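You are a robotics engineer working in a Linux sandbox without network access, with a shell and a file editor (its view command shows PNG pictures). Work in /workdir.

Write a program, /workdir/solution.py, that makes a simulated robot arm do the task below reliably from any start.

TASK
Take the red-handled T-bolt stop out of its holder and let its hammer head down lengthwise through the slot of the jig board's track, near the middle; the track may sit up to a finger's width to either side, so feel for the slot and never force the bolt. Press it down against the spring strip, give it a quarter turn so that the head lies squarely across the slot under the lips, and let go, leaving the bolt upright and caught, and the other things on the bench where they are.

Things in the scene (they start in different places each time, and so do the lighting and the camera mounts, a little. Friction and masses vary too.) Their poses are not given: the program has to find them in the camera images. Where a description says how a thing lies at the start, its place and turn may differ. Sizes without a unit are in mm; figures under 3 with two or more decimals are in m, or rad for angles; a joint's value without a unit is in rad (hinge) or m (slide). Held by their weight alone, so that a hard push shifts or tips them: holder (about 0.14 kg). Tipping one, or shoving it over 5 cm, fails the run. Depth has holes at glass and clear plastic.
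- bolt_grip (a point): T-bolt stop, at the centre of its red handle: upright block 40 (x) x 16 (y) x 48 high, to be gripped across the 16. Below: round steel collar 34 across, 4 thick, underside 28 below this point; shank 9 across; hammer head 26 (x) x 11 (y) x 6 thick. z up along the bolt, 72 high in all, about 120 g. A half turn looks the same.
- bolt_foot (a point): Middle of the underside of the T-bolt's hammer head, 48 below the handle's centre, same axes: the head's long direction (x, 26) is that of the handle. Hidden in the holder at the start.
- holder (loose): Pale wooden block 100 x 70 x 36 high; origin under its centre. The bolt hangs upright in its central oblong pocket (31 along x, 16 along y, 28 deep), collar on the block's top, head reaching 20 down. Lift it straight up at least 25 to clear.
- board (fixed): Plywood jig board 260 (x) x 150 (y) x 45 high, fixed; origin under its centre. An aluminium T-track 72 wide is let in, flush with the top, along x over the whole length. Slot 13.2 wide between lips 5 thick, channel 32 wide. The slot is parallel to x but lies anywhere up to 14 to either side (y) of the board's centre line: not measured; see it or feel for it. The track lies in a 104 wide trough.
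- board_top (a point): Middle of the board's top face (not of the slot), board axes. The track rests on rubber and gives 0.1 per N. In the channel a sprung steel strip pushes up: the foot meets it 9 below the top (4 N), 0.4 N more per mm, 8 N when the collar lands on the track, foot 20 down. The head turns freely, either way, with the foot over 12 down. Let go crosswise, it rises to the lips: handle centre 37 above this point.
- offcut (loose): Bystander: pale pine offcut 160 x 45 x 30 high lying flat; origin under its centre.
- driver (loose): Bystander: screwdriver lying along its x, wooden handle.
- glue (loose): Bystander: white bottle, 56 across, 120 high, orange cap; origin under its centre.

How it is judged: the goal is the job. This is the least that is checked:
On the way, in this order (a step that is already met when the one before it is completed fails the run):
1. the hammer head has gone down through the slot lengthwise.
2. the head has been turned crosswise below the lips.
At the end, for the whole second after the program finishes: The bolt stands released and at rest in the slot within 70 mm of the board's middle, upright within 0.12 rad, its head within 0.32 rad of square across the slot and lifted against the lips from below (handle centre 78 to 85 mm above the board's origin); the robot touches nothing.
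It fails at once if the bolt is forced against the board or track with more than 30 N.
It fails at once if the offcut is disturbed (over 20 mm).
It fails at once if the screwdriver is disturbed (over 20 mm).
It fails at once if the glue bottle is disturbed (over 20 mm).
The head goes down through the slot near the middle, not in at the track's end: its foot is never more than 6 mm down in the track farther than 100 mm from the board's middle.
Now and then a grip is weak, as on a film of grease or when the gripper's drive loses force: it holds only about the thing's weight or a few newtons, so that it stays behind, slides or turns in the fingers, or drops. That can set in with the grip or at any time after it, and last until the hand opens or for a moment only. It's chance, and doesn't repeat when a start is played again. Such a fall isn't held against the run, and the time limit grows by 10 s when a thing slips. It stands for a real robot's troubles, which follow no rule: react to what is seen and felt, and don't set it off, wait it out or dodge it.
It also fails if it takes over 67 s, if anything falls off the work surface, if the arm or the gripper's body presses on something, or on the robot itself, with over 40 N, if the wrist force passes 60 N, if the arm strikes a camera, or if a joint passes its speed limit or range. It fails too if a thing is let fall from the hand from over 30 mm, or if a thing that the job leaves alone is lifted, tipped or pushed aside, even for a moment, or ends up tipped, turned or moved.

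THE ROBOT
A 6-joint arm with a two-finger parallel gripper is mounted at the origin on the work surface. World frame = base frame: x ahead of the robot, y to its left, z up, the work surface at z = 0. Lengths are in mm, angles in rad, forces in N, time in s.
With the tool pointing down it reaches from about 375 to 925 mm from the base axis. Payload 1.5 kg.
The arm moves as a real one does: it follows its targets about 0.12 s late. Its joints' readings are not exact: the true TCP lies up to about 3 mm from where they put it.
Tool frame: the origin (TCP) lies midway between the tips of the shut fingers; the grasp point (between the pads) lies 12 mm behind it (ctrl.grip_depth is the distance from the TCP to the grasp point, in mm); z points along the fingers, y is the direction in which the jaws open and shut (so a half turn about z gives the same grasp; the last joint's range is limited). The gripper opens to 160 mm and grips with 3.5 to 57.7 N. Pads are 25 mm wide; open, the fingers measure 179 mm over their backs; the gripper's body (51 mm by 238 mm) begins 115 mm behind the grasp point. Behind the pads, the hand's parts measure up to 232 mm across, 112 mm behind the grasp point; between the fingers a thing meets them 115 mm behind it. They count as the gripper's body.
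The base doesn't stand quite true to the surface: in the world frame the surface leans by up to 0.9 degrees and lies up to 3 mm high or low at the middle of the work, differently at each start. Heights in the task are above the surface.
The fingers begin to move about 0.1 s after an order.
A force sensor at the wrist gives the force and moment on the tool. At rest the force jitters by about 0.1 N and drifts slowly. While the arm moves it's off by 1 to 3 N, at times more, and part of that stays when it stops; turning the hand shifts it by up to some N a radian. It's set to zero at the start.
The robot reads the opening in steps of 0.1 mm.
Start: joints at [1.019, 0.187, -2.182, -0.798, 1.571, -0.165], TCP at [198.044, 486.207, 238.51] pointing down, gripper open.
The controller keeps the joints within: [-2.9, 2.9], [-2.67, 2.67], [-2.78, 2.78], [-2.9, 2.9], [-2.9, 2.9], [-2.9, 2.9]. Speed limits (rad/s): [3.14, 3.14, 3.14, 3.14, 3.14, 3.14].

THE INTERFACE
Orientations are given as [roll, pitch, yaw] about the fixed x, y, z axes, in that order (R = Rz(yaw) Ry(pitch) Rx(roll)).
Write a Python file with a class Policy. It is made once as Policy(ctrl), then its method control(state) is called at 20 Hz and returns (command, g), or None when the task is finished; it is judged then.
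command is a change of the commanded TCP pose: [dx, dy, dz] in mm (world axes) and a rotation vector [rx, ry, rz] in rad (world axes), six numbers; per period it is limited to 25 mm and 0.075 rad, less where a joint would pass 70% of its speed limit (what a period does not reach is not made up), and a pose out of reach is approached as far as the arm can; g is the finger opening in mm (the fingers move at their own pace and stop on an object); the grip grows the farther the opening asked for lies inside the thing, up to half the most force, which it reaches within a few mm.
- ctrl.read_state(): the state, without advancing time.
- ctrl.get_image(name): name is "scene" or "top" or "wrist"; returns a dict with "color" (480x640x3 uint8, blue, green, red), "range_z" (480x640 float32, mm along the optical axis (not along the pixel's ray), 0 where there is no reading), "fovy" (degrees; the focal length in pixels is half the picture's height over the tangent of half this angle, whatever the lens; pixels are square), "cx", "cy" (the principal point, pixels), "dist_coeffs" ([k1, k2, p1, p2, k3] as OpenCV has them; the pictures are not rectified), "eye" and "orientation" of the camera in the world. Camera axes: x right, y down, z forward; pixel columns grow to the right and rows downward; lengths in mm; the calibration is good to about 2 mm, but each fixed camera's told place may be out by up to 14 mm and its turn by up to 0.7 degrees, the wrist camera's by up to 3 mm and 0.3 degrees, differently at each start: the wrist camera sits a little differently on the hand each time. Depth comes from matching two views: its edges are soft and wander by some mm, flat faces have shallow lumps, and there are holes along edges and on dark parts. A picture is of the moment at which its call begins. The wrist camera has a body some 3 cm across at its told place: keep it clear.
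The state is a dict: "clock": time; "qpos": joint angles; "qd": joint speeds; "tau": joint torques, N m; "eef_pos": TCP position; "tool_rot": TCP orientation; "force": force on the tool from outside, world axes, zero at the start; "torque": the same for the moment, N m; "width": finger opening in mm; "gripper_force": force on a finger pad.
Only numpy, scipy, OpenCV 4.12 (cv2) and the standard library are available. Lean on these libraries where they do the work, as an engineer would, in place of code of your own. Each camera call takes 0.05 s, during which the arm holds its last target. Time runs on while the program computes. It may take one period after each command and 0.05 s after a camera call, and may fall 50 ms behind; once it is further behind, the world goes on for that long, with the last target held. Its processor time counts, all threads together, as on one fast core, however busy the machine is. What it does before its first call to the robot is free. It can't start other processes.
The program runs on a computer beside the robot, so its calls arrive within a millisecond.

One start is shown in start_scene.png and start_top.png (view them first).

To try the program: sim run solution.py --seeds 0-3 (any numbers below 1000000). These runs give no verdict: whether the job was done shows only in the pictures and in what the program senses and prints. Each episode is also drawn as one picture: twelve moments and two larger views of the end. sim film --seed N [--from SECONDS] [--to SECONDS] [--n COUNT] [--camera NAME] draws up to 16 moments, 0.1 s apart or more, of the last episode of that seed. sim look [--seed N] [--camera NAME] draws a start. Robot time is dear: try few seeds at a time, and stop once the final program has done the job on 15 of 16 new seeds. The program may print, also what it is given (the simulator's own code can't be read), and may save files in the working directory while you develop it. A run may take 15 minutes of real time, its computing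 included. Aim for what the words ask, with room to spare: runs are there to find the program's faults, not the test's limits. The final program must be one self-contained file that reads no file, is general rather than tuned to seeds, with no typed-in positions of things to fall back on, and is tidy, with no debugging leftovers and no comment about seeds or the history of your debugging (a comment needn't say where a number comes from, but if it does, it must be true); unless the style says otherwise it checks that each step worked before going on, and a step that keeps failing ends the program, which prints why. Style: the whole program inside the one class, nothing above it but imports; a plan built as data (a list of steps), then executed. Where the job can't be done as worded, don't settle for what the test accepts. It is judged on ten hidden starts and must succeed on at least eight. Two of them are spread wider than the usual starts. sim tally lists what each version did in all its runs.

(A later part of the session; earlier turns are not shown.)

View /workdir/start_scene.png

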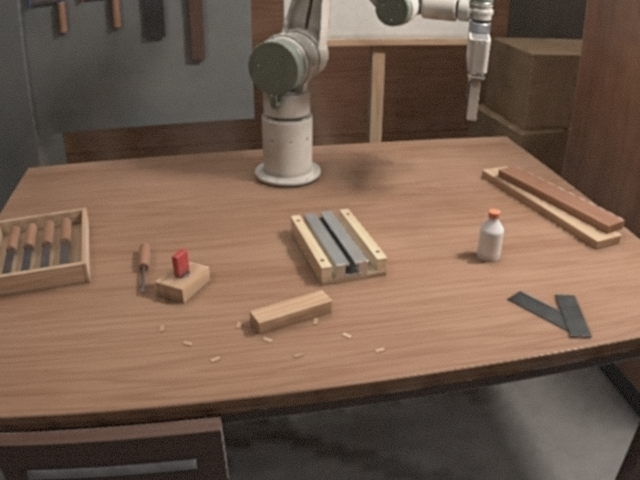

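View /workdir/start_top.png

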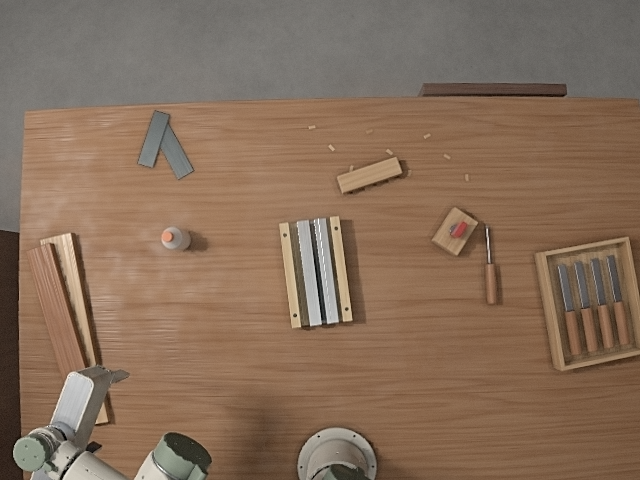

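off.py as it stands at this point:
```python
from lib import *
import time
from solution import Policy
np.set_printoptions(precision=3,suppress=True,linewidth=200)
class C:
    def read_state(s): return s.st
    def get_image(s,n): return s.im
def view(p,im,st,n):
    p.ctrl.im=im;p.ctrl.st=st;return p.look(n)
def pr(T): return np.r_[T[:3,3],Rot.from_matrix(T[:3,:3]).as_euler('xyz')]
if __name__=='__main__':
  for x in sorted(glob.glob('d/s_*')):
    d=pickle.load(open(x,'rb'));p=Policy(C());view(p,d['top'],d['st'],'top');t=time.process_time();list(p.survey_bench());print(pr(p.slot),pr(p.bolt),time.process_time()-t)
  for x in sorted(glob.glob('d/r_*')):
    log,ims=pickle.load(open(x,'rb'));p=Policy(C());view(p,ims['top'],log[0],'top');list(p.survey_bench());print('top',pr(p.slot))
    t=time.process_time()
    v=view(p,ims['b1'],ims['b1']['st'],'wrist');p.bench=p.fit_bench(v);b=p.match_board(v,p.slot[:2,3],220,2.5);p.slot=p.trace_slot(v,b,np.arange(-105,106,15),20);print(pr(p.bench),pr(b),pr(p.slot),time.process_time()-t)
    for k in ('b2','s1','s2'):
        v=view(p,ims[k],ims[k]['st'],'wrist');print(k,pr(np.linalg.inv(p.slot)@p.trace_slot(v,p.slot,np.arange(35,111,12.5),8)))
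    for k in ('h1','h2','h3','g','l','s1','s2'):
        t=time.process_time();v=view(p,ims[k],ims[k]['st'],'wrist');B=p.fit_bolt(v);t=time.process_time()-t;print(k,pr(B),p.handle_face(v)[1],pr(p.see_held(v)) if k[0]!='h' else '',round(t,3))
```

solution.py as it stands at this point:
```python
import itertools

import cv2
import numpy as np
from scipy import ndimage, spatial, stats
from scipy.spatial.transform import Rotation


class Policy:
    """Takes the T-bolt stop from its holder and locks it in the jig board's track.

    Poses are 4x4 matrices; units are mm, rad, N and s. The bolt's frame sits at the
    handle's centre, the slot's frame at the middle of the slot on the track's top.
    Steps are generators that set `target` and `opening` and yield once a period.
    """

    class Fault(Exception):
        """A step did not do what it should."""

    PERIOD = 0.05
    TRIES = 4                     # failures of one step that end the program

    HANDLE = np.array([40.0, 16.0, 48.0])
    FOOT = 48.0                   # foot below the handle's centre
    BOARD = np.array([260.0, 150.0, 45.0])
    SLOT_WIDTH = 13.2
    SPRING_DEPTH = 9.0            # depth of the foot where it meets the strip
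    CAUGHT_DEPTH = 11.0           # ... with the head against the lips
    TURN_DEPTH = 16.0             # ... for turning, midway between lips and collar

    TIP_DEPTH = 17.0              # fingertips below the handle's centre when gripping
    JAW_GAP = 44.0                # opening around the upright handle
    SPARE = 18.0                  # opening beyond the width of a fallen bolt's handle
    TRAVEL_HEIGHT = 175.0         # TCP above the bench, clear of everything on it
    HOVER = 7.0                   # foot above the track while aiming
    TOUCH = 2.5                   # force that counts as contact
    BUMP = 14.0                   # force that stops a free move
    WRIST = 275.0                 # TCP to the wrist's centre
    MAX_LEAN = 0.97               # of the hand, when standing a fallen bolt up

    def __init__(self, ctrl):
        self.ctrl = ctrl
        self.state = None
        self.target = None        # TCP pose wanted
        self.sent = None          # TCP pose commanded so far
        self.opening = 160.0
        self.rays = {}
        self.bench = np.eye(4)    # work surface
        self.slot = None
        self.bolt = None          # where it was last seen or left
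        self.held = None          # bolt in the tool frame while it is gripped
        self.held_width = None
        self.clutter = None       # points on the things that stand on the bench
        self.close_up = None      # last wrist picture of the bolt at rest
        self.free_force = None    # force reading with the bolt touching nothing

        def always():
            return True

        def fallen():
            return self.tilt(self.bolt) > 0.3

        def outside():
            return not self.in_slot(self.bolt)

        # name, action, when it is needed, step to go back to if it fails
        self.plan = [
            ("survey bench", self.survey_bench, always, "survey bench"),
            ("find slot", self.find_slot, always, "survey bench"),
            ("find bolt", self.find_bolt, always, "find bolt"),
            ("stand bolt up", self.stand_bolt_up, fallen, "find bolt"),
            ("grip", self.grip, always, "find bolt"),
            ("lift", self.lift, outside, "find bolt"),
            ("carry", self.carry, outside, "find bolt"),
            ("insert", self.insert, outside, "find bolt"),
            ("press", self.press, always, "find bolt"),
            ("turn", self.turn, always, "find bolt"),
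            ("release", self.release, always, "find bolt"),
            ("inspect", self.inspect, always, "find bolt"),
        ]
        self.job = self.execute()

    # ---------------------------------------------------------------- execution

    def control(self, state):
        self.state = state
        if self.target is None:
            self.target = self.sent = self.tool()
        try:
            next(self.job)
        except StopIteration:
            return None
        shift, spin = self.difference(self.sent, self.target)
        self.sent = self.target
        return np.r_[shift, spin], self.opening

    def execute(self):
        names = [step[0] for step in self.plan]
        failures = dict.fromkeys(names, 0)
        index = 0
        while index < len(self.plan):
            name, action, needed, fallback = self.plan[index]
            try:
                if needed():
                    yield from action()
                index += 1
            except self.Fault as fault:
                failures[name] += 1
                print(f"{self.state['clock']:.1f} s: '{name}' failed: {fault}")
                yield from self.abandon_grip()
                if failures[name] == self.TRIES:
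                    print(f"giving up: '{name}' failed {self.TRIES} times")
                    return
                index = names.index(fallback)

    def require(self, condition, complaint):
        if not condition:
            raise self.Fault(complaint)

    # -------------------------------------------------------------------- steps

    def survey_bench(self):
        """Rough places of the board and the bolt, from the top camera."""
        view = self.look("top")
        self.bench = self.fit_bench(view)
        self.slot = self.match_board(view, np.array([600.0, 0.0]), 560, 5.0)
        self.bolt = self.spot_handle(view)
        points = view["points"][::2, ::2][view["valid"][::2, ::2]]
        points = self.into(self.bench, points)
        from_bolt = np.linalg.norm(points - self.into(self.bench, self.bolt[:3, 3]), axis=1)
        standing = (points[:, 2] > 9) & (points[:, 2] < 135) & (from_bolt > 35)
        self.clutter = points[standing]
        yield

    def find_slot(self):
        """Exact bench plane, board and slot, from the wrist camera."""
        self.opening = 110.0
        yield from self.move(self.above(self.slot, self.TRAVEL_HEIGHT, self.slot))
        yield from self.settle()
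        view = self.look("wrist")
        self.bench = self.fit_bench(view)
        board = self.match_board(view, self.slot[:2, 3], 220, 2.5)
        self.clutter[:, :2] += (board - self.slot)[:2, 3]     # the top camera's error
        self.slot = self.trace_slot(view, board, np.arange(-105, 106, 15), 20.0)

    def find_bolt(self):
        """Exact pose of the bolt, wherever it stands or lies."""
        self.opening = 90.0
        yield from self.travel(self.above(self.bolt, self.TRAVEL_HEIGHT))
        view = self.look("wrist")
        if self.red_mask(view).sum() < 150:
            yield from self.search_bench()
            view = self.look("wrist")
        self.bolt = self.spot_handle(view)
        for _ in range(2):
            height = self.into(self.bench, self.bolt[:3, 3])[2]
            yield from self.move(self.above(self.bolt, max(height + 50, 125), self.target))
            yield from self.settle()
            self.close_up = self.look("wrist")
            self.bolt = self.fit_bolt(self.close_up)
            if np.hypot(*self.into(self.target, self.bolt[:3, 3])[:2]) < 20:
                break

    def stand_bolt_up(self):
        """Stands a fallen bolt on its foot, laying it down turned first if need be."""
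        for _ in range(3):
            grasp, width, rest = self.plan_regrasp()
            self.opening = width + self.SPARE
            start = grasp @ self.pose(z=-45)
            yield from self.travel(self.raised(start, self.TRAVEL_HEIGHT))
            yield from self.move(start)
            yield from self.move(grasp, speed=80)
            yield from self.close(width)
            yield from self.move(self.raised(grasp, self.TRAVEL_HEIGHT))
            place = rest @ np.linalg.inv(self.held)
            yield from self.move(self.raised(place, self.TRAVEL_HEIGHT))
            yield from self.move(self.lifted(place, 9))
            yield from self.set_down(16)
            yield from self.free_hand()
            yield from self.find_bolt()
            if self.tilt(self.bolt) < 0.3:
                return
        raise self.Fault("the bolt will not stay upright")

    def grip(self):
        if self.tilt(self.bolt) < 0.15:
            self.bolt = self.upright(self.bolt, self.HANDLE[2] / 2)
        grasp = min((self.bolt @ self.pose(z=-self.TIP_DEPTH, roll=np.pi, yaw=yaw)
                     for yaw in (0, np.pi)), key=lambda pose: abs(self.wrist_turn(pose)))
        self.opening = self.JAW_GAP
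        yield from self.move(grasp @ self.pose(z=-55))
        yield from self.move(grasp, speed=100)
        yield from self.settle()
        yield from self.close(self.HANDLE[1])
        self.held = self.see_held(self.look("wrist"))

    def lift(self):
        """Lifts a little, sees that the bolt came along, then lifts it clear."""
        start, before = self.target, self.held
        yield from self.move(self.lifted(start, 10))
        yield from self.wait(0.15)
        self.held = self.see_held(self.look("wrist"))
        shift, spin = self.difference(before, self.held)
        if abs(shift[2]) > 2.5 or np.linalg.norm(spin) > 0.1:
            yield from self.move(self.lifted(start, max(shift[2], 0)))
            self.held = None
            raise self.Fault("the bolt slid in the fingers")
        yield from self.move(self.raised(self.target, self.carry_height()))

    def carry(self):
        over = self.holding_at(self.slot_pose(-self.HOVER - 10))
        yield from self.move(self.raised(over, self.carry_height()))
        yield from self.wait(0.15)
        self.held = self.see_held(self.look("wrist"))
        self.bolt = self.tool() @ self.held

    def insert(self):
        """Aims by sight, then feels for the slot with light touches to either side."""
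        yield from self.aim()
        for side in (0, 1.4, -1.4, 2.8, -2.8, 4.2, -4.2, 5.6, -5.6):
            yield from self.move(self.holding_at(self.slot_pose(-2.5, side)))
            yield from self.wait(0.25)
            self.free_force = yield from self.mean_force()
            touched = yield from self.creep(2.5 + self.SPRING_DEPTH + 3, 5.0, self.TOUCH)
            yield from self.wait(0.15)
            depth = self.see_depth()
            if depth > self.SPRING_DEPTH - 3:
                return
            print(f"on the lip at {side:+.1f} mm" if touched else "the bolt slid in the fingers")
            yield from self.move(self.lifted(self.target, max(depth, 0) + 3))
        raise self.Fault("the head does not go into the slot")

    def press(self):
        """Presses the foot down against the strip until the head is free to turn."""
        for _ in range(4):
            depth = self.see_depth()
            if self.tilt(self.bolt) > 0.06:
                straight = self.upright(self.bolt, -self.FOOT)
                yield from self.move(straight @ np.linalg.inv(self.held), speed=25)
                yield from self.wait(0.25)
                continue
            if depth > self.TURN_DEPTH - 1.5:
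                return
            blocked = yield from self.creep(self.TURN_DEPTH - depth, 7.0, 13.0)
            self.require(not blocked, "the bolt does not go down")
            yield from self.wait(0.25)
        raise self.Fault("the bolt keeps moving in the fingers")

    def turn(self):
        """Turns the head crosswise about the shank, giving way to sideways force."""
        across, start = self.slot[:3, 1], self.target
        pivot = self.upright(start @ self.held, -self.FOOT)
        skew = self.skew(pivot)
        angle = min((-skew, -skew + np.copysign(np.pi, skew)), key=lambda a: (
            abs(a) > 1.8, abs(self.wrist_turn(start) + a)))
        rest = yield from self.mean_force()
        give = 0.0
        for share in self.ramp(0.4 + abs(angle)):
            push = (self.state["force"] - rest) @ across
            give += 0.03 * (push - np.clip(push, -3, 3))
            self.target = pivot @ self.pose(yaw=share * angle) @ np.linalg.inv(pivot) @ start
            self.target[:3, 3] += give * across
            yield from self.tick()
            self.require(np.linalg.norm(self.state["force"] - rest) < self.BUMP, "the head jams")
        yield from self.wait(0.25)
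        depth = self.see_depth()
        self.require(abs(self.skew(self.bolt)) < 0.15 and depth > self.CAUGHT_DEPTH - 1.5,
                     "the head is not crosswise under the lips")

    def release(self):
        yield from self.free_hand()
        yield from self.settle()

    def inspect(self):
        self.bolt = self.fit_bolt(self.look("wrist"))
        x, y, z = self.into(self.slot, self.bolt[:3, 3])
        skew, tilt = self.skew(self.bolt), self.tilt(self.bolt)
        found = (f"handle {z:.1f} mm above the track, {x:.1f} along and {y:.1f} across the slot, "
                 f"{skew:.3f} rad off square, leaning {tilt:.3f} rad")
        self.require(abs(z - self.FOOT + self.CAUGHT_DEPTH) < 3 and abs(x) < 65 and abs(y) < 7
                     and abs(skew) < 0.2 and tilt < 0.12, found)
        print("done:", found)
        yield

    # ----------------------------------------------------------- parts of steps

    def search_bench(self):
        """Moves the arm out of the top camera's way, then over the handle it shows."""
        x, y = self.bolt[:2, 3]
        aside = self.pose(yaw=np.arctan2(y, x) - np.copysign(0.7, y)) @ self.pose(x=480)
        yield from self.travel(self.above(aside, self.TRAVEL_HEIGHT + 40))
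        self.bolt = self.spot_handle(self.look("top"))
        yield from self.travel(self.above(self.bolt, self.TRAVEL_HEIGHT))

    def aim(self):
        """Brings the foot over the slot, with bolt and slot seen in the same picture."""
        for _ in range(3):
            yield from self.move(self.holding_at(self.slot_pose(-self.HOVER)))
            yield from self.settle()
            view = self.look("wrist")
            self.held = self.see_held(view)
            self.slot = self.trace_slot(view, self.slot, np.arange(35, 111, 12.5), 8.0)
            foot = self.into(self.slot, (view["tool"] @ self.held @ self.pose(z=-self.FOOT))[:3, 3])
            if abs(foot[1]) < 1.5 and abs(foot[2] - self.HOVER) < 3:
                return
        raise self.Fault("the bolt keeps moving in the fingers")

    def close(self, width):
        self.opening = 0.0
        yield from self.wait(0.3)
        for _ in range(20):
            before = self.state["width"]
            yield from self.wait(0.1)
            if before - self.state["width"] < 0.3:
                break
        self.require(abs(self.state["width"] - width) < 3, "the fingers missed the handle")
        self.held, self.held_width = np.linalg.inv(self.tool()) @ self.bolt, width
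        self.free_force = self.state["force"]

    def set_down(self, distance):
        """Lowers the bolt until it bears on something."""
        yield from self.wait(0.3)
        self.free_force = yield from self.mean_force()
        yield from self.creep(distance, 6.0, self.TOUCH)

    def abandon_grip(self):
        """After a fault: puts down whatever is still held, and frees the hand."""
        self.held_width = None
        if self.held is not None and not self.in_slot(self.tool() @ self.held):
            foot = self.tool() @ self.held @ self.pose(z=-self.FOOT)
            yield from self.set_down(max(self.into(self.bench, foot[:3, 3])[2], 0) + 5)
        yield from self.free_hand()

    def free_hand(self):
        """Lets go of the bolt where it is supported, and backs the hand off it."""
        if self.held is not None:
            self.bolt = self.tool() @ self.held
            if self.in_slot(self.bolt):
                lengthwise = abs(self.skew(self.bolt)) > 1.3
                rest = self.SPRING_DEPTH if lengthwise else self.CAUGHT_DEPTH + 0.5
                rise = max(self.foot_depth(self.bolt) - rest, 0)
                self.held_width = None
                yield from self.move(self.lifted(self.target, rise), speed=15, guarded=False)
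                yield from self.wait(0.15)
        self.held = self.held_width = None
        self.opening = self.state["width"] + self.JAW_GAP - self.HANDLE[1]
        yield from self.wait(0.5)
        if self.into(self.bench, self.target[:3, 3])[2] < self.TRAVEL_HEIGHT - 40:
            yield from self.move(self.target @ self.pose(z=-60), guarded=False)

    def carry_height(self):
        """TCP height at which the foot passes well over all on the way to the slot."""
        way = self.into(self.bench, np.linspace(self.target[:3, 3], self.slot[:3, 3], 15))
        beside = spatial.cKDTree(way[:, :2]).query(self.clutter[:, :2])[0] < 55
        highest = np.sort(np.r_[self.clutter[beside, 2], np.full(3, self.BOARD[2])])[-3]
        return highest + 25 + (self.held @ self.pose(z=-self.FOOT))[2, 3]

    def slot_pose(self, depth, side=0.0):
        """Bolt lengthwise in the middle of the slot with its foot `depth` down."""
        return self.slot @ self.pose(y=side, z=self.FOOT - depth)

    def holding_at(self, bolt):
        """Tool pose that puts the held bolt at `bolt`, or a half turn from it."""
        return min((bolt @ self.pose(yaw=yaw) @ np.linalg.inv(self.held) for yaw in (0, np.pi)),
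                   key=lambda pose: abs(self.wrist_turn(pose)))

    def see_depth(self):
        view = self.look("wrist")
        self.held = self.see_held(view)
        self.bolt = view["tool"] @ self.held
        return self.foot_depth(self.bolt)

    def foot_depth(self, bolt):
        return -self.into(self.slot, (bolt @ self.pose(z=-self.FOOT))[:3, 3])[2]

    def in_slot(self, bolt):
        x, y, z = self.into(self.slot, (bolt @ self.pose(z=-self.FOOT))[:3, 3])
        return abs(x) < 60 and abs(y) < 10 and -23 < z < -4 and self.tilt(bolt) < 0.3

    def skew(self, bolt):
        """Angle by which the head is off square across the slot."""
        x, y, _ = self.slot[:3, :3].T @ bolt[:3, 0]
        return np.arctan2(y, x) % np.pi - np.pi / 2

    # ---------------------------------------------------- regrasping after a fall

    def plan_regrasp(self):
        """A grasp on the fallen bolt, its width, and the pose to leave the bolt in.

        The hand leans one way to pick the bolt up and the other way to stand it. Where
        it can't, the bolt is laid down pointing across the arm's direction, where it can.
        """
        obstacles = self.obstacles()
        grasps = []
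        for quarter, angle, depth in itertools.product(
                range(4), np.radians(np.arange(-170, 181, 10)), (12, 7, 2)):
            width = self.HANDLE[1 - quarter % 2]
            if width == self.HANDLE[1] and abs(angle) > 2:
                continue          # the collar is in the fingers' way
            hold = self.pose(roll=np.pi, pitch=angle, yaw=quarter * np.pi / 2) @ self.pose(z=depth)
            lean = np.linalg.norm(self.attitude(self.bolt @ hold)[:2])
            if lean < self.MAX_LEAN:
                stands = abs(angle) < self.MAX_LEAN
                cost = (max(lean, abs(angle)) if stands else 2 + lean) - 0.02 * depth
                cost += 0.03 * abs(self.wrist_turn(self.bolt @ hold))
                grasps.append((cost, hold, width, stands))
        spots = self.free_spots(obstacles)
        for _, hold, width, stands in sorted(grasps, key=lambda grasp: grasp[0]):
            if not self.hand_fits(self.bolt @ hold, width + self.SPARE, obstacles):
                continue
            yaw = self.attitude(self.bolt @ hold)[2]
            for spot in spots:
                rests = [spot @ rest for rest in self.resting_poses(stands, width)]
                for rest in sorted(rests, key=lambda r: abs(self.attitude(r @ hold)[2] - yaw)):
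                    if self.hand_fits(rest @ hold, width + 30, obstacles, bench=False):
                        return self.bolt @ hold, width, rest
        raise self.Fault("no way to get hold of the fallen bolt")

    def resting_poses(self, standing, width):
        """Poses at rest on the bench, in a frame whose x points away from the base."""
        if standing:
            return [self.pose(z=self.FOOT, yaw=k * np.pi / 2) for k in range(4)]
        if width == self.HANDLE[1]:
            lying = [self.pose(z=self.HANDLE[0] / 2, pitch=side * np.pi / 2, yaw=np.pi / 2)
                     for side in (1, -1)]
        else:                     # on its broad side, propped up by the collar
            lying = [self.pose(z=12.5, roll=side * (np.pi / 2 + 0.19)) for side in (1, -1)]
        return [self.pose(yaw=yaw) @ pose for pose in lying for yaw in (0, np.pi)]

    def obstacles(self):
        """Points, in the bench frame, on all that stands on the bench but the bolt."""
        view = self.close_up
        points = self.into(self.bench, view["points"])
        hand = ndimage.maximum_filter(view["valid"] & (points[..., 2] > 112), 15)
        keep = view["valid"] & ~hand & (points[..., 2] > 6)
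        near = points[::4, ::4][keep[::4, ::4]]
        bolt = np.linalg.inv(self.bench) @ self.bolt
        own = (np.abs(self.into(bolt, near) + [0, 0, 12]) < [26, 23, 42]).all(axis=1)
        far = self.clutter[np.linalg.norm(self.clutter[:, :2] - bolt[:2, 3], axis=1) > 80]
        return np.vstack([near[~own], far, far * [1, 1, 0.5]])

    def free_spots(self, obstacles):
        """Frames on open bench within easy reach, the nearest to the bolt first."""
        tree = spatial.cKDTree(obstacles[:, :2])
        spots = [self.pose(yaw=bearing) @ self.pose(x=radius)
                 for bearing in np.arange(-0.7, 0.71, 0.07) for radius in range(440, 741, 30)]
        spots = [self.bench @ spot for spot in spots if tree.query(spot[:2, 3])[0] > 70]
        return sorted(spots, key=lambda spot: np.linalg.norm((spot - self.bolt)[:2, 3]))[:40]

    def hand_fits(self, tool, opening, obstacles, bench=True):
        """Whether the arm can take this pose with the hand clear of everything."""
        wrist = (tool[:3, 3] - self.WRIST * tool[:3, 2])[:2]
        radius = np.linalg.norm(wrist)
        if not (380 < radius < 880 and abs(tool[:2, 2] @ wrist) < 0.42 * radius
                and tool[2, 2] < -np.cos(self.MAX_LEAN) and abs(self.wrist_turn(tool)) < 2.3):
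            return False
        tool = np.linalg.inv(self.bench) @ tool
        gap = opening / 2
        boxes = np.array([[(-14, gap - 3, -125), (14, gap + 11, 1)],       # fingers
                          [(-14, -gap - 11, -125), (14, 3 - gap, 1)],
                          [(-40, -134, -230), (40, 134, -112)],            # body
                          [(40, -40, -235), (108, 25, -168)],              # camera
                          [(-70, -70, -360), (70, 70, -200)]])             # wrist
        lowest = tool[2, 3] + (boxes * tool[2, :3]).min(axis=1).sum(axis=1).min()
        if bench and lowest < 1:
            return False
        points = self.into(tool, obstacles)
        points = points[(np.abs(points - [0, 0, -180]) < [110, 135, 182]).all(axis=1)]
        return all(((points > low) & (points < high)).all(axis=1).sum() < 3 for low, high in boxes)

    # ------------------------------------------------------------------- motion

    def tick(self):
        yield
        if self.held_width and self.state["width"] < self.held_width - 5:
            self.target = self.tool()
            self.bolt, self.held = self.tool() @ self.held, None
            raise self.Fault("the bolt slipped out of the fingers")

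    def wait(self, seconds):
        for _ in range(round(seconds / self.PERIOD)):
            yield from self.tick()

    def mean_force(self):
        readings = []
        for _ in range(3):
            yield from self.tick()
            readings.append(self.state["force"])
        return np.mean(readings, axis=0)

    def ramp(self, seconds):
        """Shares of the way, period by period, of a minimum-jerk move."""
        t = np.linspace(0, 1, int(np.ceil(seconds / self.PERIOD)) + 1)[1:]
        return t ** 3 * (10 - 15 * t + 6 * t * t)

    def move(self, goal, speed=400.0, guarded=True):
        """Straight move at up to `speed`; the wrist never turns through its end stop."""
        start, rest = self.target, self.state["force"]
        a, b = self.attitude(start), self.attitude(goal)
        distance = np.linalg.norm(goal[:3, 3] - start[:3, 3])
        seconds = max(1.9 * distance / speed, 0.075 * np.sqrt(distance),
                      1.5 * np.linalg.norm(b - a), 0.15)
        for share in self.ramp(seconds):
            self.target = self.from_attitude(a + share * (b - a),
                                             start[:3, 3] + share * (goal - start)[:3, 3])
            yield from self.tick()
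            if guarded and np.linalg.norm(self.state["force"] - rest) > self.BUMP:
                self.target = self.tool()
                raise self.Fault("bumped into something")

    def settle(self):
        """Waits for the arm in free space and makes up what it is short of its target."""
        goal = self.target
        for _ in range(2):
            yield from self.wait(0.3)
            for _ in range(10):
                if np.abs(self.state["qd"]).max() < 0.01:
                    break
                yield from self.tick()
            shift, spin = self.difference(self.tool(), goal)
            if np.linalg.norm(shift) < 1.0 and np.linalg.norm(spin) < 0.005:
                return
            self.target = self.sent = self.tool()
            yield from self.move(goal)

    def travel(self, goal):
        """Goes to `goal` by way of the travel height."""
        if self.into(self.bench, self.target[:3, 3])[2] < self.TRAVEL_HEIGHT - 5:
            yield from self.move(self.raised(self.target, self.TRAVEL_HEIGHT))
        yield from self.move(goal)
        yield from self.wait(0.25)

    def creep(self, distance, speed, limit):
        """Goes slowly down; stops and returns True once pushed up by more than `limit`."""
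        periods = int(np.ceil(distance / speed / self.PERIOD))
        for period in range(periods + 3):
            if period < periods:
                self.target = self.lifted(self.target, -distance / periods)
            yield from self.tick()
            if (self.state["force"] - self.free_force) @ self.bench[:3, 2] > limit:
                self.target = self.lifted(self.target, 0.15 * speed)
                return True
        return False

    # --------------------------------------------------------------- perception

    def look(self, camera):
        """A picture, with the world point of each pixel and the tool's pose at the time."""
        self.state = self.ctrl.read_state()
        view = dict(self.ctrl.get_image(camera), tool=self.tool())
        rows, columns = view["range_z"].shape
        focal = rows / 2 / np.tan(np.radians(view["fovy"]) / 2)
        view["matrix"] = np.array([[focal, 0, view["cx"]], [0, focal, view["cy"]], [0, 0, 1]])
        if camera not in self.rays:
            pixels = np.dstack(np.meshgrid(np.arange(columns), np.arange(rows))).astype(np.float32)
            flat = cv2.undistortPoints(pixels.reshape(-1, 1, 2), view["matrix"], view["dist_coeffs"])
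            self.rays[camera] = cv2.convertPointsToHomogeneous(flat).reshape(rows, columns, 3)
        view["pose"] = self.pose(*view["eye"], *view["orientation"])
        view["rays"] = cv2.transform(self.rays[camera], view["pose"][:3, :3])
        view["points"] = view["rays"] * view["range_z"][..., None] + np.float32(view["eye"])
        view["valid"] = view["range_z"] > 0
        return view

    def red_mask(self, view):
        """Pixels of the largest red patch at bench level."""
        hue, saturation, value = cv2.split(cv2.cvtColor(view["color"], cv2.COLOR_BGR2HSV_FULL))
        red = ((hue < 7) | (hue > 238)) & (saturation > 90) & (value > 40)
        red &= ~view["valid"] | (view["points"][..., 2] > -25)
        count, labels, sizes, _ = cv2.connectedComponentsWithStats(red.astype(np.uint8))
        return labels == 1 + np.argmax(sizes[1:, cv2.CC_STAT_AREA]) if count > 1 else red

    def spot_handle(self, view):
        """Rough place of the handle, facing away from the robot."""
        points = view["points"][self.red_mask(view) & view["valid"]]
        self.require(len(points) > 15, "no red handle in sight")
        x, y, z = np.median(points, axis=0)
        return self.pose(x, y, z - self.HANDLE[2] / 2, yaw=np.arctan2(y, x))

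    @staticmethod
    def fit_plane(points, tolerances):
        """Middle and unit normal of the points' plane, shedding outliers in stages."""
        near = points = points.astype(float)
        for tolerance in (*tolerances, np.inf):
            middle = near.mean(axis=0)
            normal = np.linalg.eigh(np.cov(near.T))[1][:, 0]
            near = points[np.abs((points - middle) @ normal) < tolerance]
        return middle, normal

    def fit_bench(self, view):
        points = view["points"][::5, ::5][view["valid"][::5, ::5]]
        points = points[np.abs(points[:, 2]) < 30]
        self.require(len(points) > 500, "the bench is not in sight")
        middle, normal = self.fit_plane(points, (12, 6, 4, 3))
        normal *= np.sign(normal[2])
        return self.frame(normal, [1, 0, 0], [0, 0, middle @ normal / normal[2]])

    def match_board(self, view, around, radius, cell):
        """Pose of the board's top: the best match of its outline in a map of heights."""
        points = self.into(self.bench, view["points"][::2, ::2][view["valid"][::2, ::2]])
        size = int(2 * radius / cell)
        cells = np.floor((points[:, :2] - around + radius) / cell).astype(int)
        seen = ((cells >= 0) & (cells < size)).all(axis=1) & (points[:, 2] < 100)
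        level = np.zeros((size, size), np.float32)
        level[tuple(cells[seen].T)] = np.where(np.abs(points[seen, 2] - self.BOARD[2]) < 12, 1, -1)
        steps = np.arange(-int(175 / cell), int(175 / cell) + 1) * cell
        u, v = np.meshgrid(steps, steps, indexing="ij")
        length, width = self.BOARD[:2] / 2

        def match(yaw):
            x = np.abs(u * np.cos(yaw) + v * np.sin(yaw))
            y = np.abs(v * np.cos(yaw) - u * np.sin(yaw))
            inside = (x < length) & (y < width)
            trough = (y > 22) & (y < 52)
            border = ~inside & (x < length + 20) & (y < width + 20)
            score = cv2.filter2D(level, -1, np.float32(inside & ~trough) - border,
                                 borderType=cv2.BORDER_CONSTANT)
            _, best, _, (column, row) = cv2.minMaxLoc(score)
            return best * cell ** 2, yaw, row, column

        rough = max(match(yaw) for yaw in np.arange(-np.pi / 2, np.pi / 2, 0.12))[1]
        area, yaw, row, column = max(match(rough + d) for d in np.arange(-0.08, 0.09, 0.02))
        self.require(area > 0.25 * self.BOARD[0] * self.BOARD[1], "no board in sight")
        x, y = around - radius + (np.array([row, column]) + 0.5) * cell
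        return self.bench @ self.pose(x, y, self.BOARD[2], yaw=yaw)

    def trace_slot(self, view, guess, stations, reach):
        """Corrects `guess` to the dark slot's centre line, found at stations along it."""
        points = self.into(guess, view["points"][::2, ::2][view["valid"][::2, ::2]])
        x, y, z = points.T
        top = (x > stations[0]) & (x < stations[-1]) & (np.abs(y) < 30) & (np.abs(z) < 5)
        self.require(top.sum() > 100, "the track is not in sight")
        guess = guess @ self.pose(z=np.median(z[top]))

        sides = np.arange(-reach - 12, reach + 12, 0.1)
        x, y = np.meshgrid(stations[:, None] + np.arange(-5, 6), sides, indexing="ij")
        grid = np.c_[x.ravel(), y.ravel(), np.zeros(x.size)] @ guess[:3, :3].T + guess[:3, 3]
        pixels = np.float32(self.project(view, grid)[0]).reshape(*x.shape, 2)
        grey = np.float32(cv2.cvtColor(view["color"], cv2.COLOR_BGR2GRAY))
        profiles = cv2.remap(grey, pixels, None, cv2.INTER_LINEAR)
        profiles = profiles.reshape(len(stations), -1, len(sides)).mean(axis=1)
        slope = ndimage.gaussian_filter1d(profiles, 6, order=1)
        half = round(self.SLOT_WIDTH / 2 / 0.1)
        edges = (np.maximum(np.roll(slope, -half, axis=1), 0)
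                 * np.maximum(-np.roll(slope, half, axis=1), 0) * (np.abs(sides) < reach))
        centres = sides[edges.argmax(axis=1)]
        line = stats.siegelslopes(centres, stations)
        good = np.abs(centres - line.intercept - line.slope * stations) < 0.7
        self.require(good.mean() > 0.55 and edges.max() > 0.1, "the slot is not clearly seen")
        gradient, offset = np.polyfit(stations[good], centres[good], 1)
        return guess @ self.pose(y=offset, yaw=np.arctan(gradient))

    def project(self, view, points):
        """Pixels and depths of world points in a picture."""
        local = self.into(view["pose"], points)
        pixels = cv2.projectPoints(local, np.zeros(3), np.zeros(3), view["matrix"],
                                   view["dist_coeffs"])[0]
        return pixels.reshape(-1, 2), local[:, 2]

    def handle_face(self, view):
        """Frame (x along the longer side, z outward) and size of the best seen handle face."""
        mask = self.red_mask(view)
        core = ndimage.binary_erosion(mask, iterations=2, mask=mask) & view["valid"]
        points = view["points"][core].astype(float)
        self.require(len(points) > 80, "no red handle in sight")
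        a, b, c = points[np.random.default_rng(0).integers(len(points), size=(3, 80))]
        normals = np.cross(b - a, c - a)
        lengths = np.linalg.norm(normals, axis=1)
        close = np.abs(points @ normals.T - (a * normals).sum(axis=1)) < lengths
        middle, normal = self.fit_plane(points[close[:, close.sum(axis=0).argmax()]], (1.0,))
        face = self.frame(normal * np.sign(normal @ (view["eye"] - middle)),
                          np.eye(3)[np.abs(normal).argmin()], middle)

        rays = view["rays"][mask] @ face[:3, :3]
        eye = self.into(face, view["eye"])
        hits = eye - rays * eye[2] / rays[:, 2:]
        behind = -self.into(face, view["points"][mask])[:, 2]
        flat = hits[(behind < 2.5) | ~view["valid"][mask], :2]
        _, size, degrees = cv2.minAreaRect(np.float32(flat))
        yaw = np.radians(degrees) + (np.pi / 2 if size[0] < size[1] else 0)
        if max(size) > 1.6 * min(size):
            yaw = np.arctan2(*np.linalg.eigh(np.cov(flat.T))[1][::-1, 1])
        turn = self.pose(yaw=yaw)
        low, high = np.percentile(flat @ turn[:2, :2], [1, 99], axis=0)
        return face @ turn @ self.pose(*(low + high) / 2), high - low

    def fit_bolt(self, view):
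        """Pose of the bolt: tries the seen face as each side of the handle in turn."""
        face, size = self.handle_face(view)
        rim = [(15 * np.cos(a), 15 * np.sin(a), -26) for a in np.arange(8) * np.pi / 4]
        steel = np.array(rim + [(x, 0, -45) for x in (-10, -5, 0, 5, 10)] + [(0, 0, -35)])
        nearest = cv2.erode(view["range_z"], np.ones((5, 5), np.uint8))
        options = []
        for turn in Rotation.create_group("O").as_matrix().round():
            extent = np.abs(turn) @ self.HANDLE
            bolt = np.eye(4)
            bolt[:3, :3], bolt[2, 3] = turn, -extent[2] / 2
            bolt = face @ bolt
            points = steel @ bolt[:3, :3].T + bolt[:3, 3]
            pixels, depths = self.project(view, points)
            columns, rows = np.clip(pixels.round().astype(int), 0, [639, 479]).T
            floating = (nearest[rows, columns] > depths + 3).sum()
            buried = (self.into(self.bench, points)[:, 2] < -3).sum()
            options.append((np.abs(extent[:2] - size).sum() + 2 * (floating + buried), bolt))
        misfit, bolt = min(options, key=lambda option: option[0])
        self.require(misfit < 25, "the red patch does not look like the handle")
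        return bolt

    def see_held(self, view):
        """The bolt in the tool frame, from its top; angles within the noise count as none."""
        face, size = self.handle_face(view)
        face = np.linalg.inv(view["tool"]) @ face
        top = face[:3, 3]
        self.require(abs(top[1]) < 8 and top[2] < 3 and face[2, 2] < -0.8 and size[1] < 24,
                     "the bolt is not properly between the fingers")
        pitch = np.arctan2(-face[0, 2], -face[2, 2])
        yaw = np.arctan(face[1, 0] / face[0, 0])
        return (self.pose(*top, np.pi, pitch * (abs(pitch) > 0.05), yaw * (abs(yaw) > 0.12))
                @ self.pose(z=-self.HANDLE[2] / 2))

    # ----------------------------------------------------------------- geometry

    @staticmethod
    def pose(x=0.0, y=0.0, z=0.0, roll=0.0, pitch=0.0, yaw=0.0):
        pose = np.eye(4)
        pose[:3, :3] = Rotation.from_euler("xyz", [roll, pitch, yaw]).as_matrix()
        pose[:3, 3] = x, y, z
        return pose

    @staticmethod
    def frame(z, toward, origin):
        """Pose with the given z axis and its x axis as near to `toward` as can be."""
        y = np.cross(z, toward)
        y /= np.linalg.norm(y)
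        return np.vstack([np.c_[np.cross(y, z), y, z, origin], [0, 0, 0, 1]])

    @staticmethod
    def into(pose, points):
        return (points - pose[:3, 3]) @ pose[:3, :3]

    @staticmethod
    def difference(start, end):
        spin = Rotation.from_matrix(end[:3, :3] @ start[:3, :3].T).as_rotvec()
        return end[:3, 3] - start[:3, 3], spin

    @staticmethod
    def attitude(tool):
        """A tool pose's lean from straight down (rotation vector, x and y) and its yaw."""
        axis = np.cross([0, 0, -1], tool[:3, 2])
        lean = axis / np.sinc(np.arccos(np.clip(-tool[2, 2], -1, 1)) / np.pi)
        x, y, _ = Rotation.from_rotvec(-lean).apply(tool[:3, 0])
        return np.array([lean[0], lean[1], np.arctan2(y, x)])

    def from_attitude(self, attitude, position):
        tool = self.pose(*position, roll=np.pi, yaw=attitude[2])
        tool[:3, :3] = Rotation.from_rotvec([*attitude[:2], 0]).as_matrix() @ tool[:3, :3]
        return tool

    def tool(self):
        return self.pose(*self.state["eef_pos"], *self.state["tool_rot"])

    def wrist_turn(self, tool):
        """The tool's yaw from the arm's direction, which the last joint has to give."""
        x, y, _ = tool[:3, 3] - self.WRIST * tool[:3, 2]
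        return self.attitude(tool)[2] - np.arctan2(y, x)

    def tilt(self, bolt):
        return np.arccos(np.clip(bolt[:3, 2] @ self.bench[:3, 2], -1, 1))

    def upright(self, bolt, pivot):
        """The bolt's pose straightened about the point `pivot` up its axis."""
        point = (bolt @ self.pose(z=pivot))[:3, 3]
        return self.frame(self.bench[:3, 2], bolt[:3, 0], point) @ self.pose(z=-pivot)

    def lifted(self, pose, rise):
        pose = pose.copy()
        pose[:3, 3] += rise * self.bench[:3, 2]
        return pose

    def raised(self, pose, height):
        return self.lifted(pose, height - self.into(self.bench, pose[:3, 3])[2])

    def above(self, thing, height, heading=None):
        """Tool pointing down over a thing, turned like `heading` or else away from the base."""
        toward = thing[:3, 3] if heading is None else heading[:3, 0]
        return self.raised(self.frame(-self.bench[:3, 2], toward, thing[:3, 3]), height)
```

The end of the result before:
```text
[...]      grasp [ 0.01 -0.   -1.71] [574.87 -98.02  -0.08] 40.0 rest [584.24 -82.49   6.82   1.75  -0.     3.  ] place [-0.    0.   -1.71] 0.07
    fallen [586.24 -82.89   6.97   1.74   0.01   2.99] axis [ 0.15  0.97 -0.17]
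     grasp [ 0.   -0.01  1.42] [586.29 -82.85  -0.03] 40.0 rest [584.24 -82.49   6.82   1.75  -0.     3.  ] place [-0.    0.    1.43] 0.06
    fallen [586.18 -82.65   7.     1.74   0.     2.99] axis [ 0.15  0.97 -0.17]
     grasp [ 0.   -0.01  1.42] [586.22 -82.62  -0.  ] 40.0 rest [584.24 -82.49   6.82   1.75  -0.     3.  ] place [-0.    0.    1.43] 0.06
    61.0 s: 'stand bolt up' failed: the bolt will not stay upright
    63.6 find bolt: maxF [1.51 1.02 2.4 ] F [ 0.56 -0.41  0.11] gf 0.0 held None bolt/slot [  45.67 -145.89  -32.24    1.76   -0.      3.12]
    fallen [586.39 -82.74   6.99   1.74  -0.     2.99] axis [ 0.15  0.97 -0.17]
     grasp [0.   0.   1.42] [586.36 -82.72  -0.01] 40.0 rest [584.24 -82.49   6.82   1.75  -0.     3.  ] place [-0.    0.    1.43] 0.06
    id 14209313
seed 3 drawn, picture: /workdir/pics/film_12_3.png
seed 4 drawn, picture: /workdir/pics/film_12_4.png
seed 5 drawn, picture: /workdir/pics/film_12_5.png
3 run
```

```bash
cd /workdir; cat > edlib.py <<'E'
s=open('solution.py').read()
def rep(a,b):
    global s
    assert s.count(a)==1,(s.count(a),a)
    s=s.replace(a,b)
def between(a,b,new):
    global s
    i=s.index(a);j=s.index(b,i);s=s[:i]+new+s[j:]
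def save(): open('solution.py','w').write(s)
E
python3 - <<'E'
from edlib import *
rep("np.radians(np.arange(-170, 181, 10)), (12, 7, 2))","np.radians(np.arange(-175, 181, 5)), (9, 4, 0, -3))")
rep("""            hold = self.pose(roll=np.pi, pitch=angle, yaw=quarter * np.pi / 2) @ self.pose(z=depth)
""","""            hold = self.pose(0, 0, -6, np.pi, angle, quarter * np.pi / 2) @ self.pose(z=depth)
""")
rep("(-14, gap - 3, -125), (14, gap + 11, 1)","(-13, gap - 3, -125), (13, gap + 11, 0)")
rep("(-14, -gap - 11, -125), (14, 3 - gap, 1)","(-13, -gap - 11, -125), (13, 3 - gap, 0)")
rep("lowest < 1:","lowest < 2.5:")
rep("- 0.02 * depth","- 0.01 * depth")
save()
E
cat > off2.py <<'E'
from off import *
import sys
for x in sys.argv[1:]:
    log,ims=pickle.load(open(x,'rb'));p=Policy(C())
    view(p,*ims[0][:3]);list(p.survey_bench())
    v=view(p,*ims[1][:3]);p.bench=p.fit_bench(v);b=p.match_board(v,p.slot[:2,3],220,2.5);p.clutter[:,:2]+=(b-p.slot)[:2,3];p.slot=b
    for i,e in enumerate(ims):
        if e[3] in('find bolt','stand bolt up') and e[2]=='wrist' and e[1]['eef_pos'][2]<150:
            p.close_up=view(p,*e[:3]);p.bolt=p.fit_bolt(p.close_up)
            if p.tilt(p.bolt)>.3:
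                t=time.process_time();g,w,r=p.plan_regrasp();print(i,round(e[1]['clock'],1),pr(p.bolt),p.attitude(g),w,pr(r),p.attitude(r@np.linalg.inv(p.bolt)@g),round(time.process_time()-t,2))
    for l in log[230:560:8]: print(round(l['clock'],1),l['step'],l['eef_pos'],l['force'],round(l['width']))
E
python3 off2.py d/e_14209313.pkl
```

```text
7 15.4 [574.859 -98.108   6.92    1.733  -0.      3.   ] [-0.852  0.122 -1.713] 40.0 [584.266 -82.976  42.315  -0.013  -0.003   3.002] [ 0.878 -0.122 -1.712] 0.21
9 30.7 [586.237 -82.885   6.974   1.74    0.006   2.991] [-0.858  0.126  1.418] 40.0 [584.266 -82.976  42.315  -0.013  -0.003   3.002] [ 0.878 -0.122  1.43 ] 0.21
11 45.8 [586.18  -82.647   6.999   1.741   0.005   2.99 ] [-0.859  0.128  1.417] 40.0 [584.266 -82.976  42.315  -0.013  -0.003   3.002] [ 0.878 -0.122  1.43 ] 0.2
13 61.0 [586.596 -82.58    7.023   1.736  -0.004   2.996] [-0.853  0.128  1.427] 40.0 [584.266 -82.976  42.315  -0.013  -0.003   3.002] [ 0.878 -0.122  1.43 ] 0.21
15 63.6 [586.389 -82.741   6.991   1.743  -0.005   2.99 ] [-0.86   0.135  1.421] 40.0 [584.266 -82.976  42.315  -0.013  -0.003   3.002] [ 0.878 -0.122  1.43 ] 0.2
12.0 carry [554.113 -90.155 101.992] [0.769 0.377 1.039] 3
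12.4 carry [553.606 -93.01  101.734] [ 0.739 -0.538 -0.16 ] 36
12.8 carry [551.722 -92.922 118.513] [ 1.315 -0.31  -1.107] 36
13.2 find bolt [552.776 -93.838 161.447] [ 0.43  -0.4   -0.958] 40
13.6 find bolt [553.019 -94.958 168.132] [ 0.573 -0.606 -0.267] 90
14.1 find bolt [554.485 -95.45  167.571] [ 0.007 -0.684  0.635] 90
14.5 find bolt [572.943 -82.893 118.884] [ 1.336 -0.215 -1.611] 90
14.9 find bolt [576.478 -82.289 119.189] [ 0.515 -0.465  0.196] 90
15.3 find bolt [575.83  -97.735 118.955] [ 0.418 -0.113 -0.019] 90
15.7 stand bolt up [573.278 -96.938 127.793] [ 0.408 -0.236 -1.967] 61
16.1 stand bolt up [575.562 -97.731 168.737] [ 0.655 -0.556 -0.618] 58
16.5 stand bolt up [575.08  -98.125 167.851] [ 0.781 -0.41  -0.134] 58
16.9 stand bolt up [575.316 -98.661 168.115] [ 0.901 -0.622  0.445] 58
17.3 stand bolt up [574.853 -99.169 167.857] [ 1.003 -0.771  0.856] 58
17.7 stand bolt up [574.487 -99.577 167.669] [ 0.994 -0.803 -0.205] 58
18.1 stand bolt up [574.342 -99.763 167.601] [ 0.521 -1.136 -0.012] 58
18.5 stand bolt up [574.478 -99.826 168.461] [ 0.627 -1.088 -0.051] 58
18.9 stand bolt up [ 576.651 -100.469  143.002] [ 0.398 -0.595  0.944] 58
19.3 stand bolt up [572.635 -99.099  48.697] [ 0.499 -1.221 -1.668] 58
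19.7 stand bolt up [575.909 -98.637  43.093] [ 0.94  -0.982  1.375] 58
20.1 stand bolt up [574.194 -97.687  14.53 ] [ 0.717 -1.124  0.085] 58
20.5 stand bolt up [574.486 -97.56   -0.459] [ 0.779 -1.202 -0.022] 58
20.9 stand bolt up [574.696 -97.577  -0.338] [ 0.758 -1.192 -0.24 ] 40
21.3 stand bolt up [573.083 -97.116  35.243] [ 1.753 -0.183 -1.665] 40
21.7 stand bolt up [575.318 -98.373 150.639] [ 0.408 -1.017  0.393] 40
22.1 stand bolt up [576.192 -95.261 167.44 ] [-0.104 -1.561 -1.872] 40
22.5 stand bolt up [586.155 -84.236 162.095] [ 0.637 -1.638  0.676] 40
22.9 stand bolt up [584.136 -83.139  61.488] [ 0.074 -0.398 -2.206] 40
23.3 stand bolt up [583.146 -81.899   6.956] [ 0.307 -0.847 -1.241] 40
23.7 stand bolt up [584.725 -82.02    8.966] [ 0.368 -1.141 -1.328] 40
24.1 stand bolt up [583.678 -81.72    6.134] [ 0.171 -1.428 -1.46 ] 40
24.5 stand bolt up [583.136 -81.538   3.378] [ 0.356 -1.102 -1.506] 40
24.9 stand bolt up [583.612 -81.57    1.231] [ 0.387 -1.055 -1.536] 40
25.3 stand bolt up [584.362 -81.763  -0.197] [-0.593 -0.94   3.434] 40
25.7 stand bolt up [583.941 -81.709  -0.306] [ 0.611 -1.072  0.218] 68
26.1 stand bolt up [583.047 -81.473  27.411] [ 0.126 -0.433  0.416] 68
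26.5 stand bolt up [581.873 -81.174  59.867] [ 0.525 -0.859 -1.541] 81
26.9 stand bolt up [582.778 -81.346 135.252] [ 0.489 -1.204  1.307] 90
27.3 stand bolt up [582.244 -82.105 167.415] [ 0.37  -0.822 -0.266] 90
27.7 stand bolt up [583.444 -82.994 168.031] [ 0.623 -1.403  0.069] 90
28.1 stand bolt up [583.449 -83.167 167.96 ] [ 0.693 -0.957  0.297] 90
28.5 stand bolt up [583.484 -83.428 167.886] [ 0.601 -0.574  0.06 ] 90
```

```bash
cd /workdir; python3 - <<'E'
from edlib import *
between('    def above(self','zzzz' if 0 else '        return self.raised(self.frame(-self.bench','''    def above(self, thing, height, heading=None):
        """Tool pointing down over a thing, turned as now or like `heading` if the wrist allows."""
        x, y, _ = thing[:3, 3]
        yaw = self.attitude(self.target)[2] if heading is None else heading
        yaw = np.clip(yaw, np.arctan2(y, x) - 1.9, np.arctan2(y, x) + 1.9)
        toward = [np.cos(yaw), np.sin(yaw), 0]
''')
rep('''        yield from self.move(self.above(self.slot, self.TRAVEL_HEIGHT, self.slot))
''','''        heading = np.arctan2(self.slot[1, 0], self.slot[0, 0])
        yield from self.move(self.above(self.slot, self.TRAVEL_HEIGHT, heading))
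''')
rep("max(height + 50, 125), self.target))","max(height + 50, 125)))")
rep('"""Rough place of the handle, facing away from the robot."""','"""Rough place of the handle."""')
rep(", yaw=np.arctan2(y, x))\n\n    @staticmethod\n    def fit_plane",")\n\n    @staticmethod\n    def fit_plane")
rep("1.5 * np.linalg.norm(b - a)","1.4 * np.linalg.norm(b - a)")
save()
E
cat > droptail.py <<'E'

Dev = Policy
class Policy(Dev):
    n=0
    def control(s,st):
        r=super().control(st)
        if s.n==0 and s.step in('carry','insert') and np.linalg.norm(st['eef_pos'][:2]-s.slot[:2,3])<WHEN[int(abs(s.log[0]['qpos'][0])*1e7)%len(WHEN)]:
            s.n=1; print('DROP',st['clock'],s.into(s.slot,st['eef_pos']))
        if 0<s.n<4:
            s.n+=1; return r[0],30.0
        return r
    def plan_regrasp(s):
        t=time.process_time(); print(s.state['clock'],'fallen',s.pr(s.bolt),'axis',s.bolt[:3,2]); g,w,r=super().plan_regrasp()
        print(' grasp',s.attitude(g),g[:3,3],w,'rest',s.pr(r),'place',s.attitude(r@np.linalg.inv(s.bolt)@g),round(time.process_time()-t,2)); return g,w,r
E
(cat solution.py devtail.py droptail.py; echo "WHEN=[260]") > drop.py; sim run drop.py --seeds 6;  (cat solution.py devtail.py droptail.py; echo "WHEN=[30]") > drop.py; sim run drop.py --seeds 7-8
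```

```text
seed 6: stopped at 67.00 s: out of time (67.0 s, 0.29 s of it while the program computed)
  peaks (forces smoothed over 0.04 s; joint_speed as a share of its limit): {'wrist_N': 9.97, 'joint_speed': 0.48}
  printed:
    0.2 survey bench: maxF [0. 0. 0.] F [0.02 0.11 0.06] gf 0.0 held None bolt/slot [  -1.33 -372.24   11.99    0.01   -0.01    0.07]
    3.1 find slot: maxF [1.43 2.2  1.12] F [ 0.7  -0.43  0.02] gf 0.0 held None bolt/slot [  -5.66 -390.96   11.24   -0.01   -0.01    0.07]
    6.8 find bolt: maxF [0.93 1.99 2.41] F [ 0.27 -0.62 -0.12] gf 0.0 held None bolt/slot [  -4.74 -387.1    19.64    0.     -0.      0.12]
    9.0 grip: maxF [0.69 1.09 1.93] F [-0.14 -0.    1.48] gf 28.8 held [  0.89   1.94 -16.89   3.14   0.     0.  ] bolt/slot [  -4.76 -387.12   19.64    0.      0.      0.12]
    10.3 lift: maxF [1.37 1.15 3.25] F [ 0.56 -0.63  0.4 ] gf 28.8 held [  0.89   1.97 -16.92   3.14   0.     0.  ] bolt/slot [  -4.76 -387.12   19.64    0.      0.      0.12]
    DROP 11.175 [  -4.26 -244.36  100.41]
    11.6 s: 'carry' failed: the bolt slipped out of the fingers
    14.4 find bolt: maxF [1.   1.34 1.99] F [ 0.42 -0.67 -0.  ] gf 0.0 held None bolt/slot [  -0.88 -115.08  -32.19    1.75   -0.     -3.05]
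    14.375 fallen [528.78  96.71  18.4    1.74  -0.01  -3.12] axis [-0.02  0.98 -0.17]
     grasp [0.   0.01 1.59] [528.78  90.81  10.43] 40.0 rest [528.82  37.04  18.29   1.75  -0.01  -3.07] place [-0.01  0.01  1.64] 0.12
    27.8333 fallen [529.43  37.5   18.09   1.75  -0.02  -3.11] axis [-0.04  0.98 -0.18]
     grasp [-0.88 -0.01 -1.53] [529.65  31.6   19.17] 40.0 rest [529.28  36.85  53.79  -0.01  -0.01  -3.07] place [ 0.88  0.07 -1.51] 0.11
    47.1 stand bolt up: maxF [1.7  2.53 3.92] F [-0.15 -1.35 -0.3 ] gf 0.0 held None bolt/slot [  -0.63 -169.42    3.1     0.05    0.01    0.12]
    51.1 grip: maxF [1.15 1.52 0.81] F [ 0.01 -0.27  1.32] gf 28.8 held [  2.71   1.74 -16.9    3.14   0.     0.  ] bolt/slot [  -0.31 -170.51    3.08    0.      0.      0.12]
    52.3 lift: maxF [1.49 0.8  3.21] F [ 0.29 -0.32  0.26] gf 28.8 held [  2.64   1.78 -16.97   3.14   0.     0.  ] bolt/slot [  -0.31 -170.51    3.08    0.      0.      0.12]
    53.4 carry: maxF [1.16 2.53 2.06] F [ 0.48 -0.78 -1.02] gf 28.8 held [  2.64   1.98 -17.     3.14   0.     0.  ] bolt/slot [-1.56 -0.6  78.72 -0.    0.    0.  ]
    on the lip at +0.0 mm
    on the lip at +1.4 mm
    61.9 insert: maxF [1.14 1.11 3.62] F [-0.48 -0.75  2.16] gf 28.8 held [  2.59   1.93 -16.95   3.14   0.     0.  ] bolt/slot [ 0.64 -0.84 38.18  0.   -0.    0.  ]
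    63.3 press: maxF [1.79 0.75 4.49] F [ 1.54 -0.31  4.39] gf 28.8 held [  2.6    1.86 -16.95   3.14   0.     0.  ] bolt/slot [ 0.22 -0.97 32.03  0.   -0.    0.  ]
    65.8 turn: maxF [1.75 0.95 5.26] F [-1.49  0.71  4.41] gf 28.8 held [  2.74   0.86 -16.99   3.14   0.     0.  ] bolt/slot [-1.64 -0.3  31.52  0.   -0.    1.57]
seed 6 drawn, picture: /workdir/pics/film_13_6.png
1 run
seed 7: ran (24.97 s, 0.27 s of it while the program computed)
  peaks (forces smoothed over 0.04 s; joint_speed as a share of its limit): {'wrist_N': 5.15, 'joint_speed': 0.47}
  printed:
    0.2 survey bench: maxF [0. 0. 0.] F [-0.21  0.04 -0.14] gf 0.0 held None bolt/slot [ 152.54 -314.93    8.95   -0.01    0.02    0.15]
    3.3 find slot: maxF [1.24 3.12 1.8 ] F [-0.01 -0.74 -0.59] gf 0.0 held None bolt/slot [ 156.49 -313.53    5.09   -0.01    0.      0.16]
    7.1 find bolt: maxF [1.2  2.33 2.33] F [-0.26 -0.77 -0.13] gf 0.0 held None bolt/slot [ 155.12 -309.83   19.41   -0.02    0.01    0.24]
    9.3 grip: maxF [0.71 1.13 1.41] F [-0.72 -0.27  1.14] gf 28.8 held [  0.23  -0.45 -17.6    3.14   0.     0.  ] bolt/slot [ 155.19 -309.39   19.41    0.      0.      0.24]
    10.3 lift: maxF [1.02 1.06 3.6 ] F [-0.3  -0.53  0.06] gf 28.8 held [  0.26  -0.6  -17.56   3.14   0.     0.  ] bolt/slot [ 155.19 -309.39   19.41    0.      0.      0.24]
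    DROP 11.7167 [ 11.21 -22.61  62.94]
    12.1 s: 'carry' failed: the bolt slipped out of the fingers
    14.7 find bolt: maxF [1.02 1.2  2.49] F [-0.42 -0.55 -0.56] gf 0.0 held None bolt/slot [-5.32  0.27 39.05 -0.01 -0.01 -0.07]
    16.8 grip: maxF [0.93 1.7  1.88] F [-0.38 -1.72 -0.29] gf 28.7 held [  1.74  -0.65 -17.74   3.14   0.     0.  ] bolt/slot [-5.45  0.44 39.05  0.    0.   -0.07]
    18.4 press: maxF [1.51 3.09 5.28] F [0.12 0.   5.26] gf 28.7 held [  1.71  -0.57 -17.72   3.14   0.     0.  ] bolt/slot [-4.13  1.33 31.88  0.    0.   -0.07]
    20.9 turn: maxF [0.68 1.21 5.71] F [-0.16 -0.14  5.34] gf 28.7 held [  2.22  -0.78 -17.76   3.14   0.     0.  ] bolt/slot [-5.78  2.04 31.46  0.    0.    1.57]
    23.6 release: maxF [1.14 0.76 5.44] F [-0.51  0.03 -0.46] gf 0.0 held None bolt/slot [-5.78  2.04 31.46  0.    0.    1.57]
    done: handle 37.2 mm above the track, -5.2 along and 1.8 across the slot, 0.006 rad off square, leaning 0.024 rad
    23.7 inspect: maxF [0.51 0.03 0.46] F [-0.43 -0.14 -0.59] gf 0.0 held None bolt/slot [-5.21  1.77 37.2   0.02  0.01  1.58]
    id 14355793
seed 8: ran (25.2 s, 0.3 s of it while the program computed)
  peaks (forces smoothed over 0.04 s; joint_speed as a share of its limit): {'wrist_N': 5.23, 'joint_speed': 0.46}
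  printed:
    0.2 survey bench: maxF [0. 0. 0.] F [ 0.09 -0.04 -0.3 ] gf 0.0 held None bolt/slot [  -1.37 -304.67    7.34    0.     -0.01   -0.15]
    3.5 find slot: maxF [1.31 1.68 1.23] F [-0.54  0.76 -0.48] gf 0.0 held None bolt/slot [ -11.2  -325.27   16.3     0.     -0.01   -0.18]
    6.8 find bolt: maxF [1.63 2.91 2.08] F [-0.49  0.8  -0.4 ] gf 0.0 held None bolt/slot [ -11.35 -320.12   18.88    0.      0.01   -0.48]
    9.2 grip: maxF [1.15 1.79 1.17] F [-0.52  1.63  0.51] gf 28.8 held [  0.97  -0.67 -17.61   3.14   0.     0.  ] bolt/slot [ -11.25 -320.27   18.88    0.      0.     -0.48]
    10.2 lift: maxF [1.48 2.58 3.21] F [0.55 1.52 1.03] gf 28.8 held [  1.01  -0.48 -17.69   3.14   0.     0.  ] bolt/slot [ -11.25 -320.27   18.88    0.      0.     -0.48]
    DROP 11.55 [ -2.45 -26.36  63.58]
    11.9 s: 'carry' failed: the bolt slipped out of the fingers
    14.9 find bolt: maxF [1.2  1.53 1.92] F [-0.47  0.85 -0.59] gf 0.0 held None bolt/slot [-2.23 -0.1  39.35 -0.02  0.02  0.02]
    17.1 grip: maxF [1.02 1.69 1.87] F [-0.18  0.95 -0.19] gf 28.8 held [  1.68  -0.68 -17.56   3.14   0.     0.  ] bolt/slot [-1.76  0.37 39.34  0.    0.    0.02]
    18.6 press: maxF [0.97 1.26 5.08] F [0.83 0.92 4.94] gf 28.8 held [  1.62  -0.72 -17.62   3.14   0.     0.  ] bolt/slot [-0.7   0.71 31.87  0.    0.    0.02]
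    21.1 turn: maxF [1.08 1.46 6.1 ] F [0.59 0.09 5.34] gf 28.8 held [  1.62  -0.78 -17.62   3.14   0.     0.  ] bolt/slot [-1.52  1.04 31.81 -0.    0.    1.57]
    23.8 release: maxF [1.43 0.81 5.34] F [ 0.44 -0.09 -0.29] gf 0.0 held None bolt/slot [-1.52  1.04 31.81 -0.    0.    1.57]
    done: handle 37.4 mm above the track, -2.2 along and -0.2 across the slot, -0.002 rad off square, leaning 0.037 rad
    23.9 inspect: maxF [0.44 0.09 0.29] F [ 0.31 -0.08 -0.39] gf 0.0 held None bolt/slot [-2.24 -0.24 37.43  0.04 -0.    1.57]
    id 14355818
seed 7 drawn, picture: /workdir/pics/film_15_7.png
seed 8 drawn, picture: /workdir/pics/film_15_8.png
2 run
```

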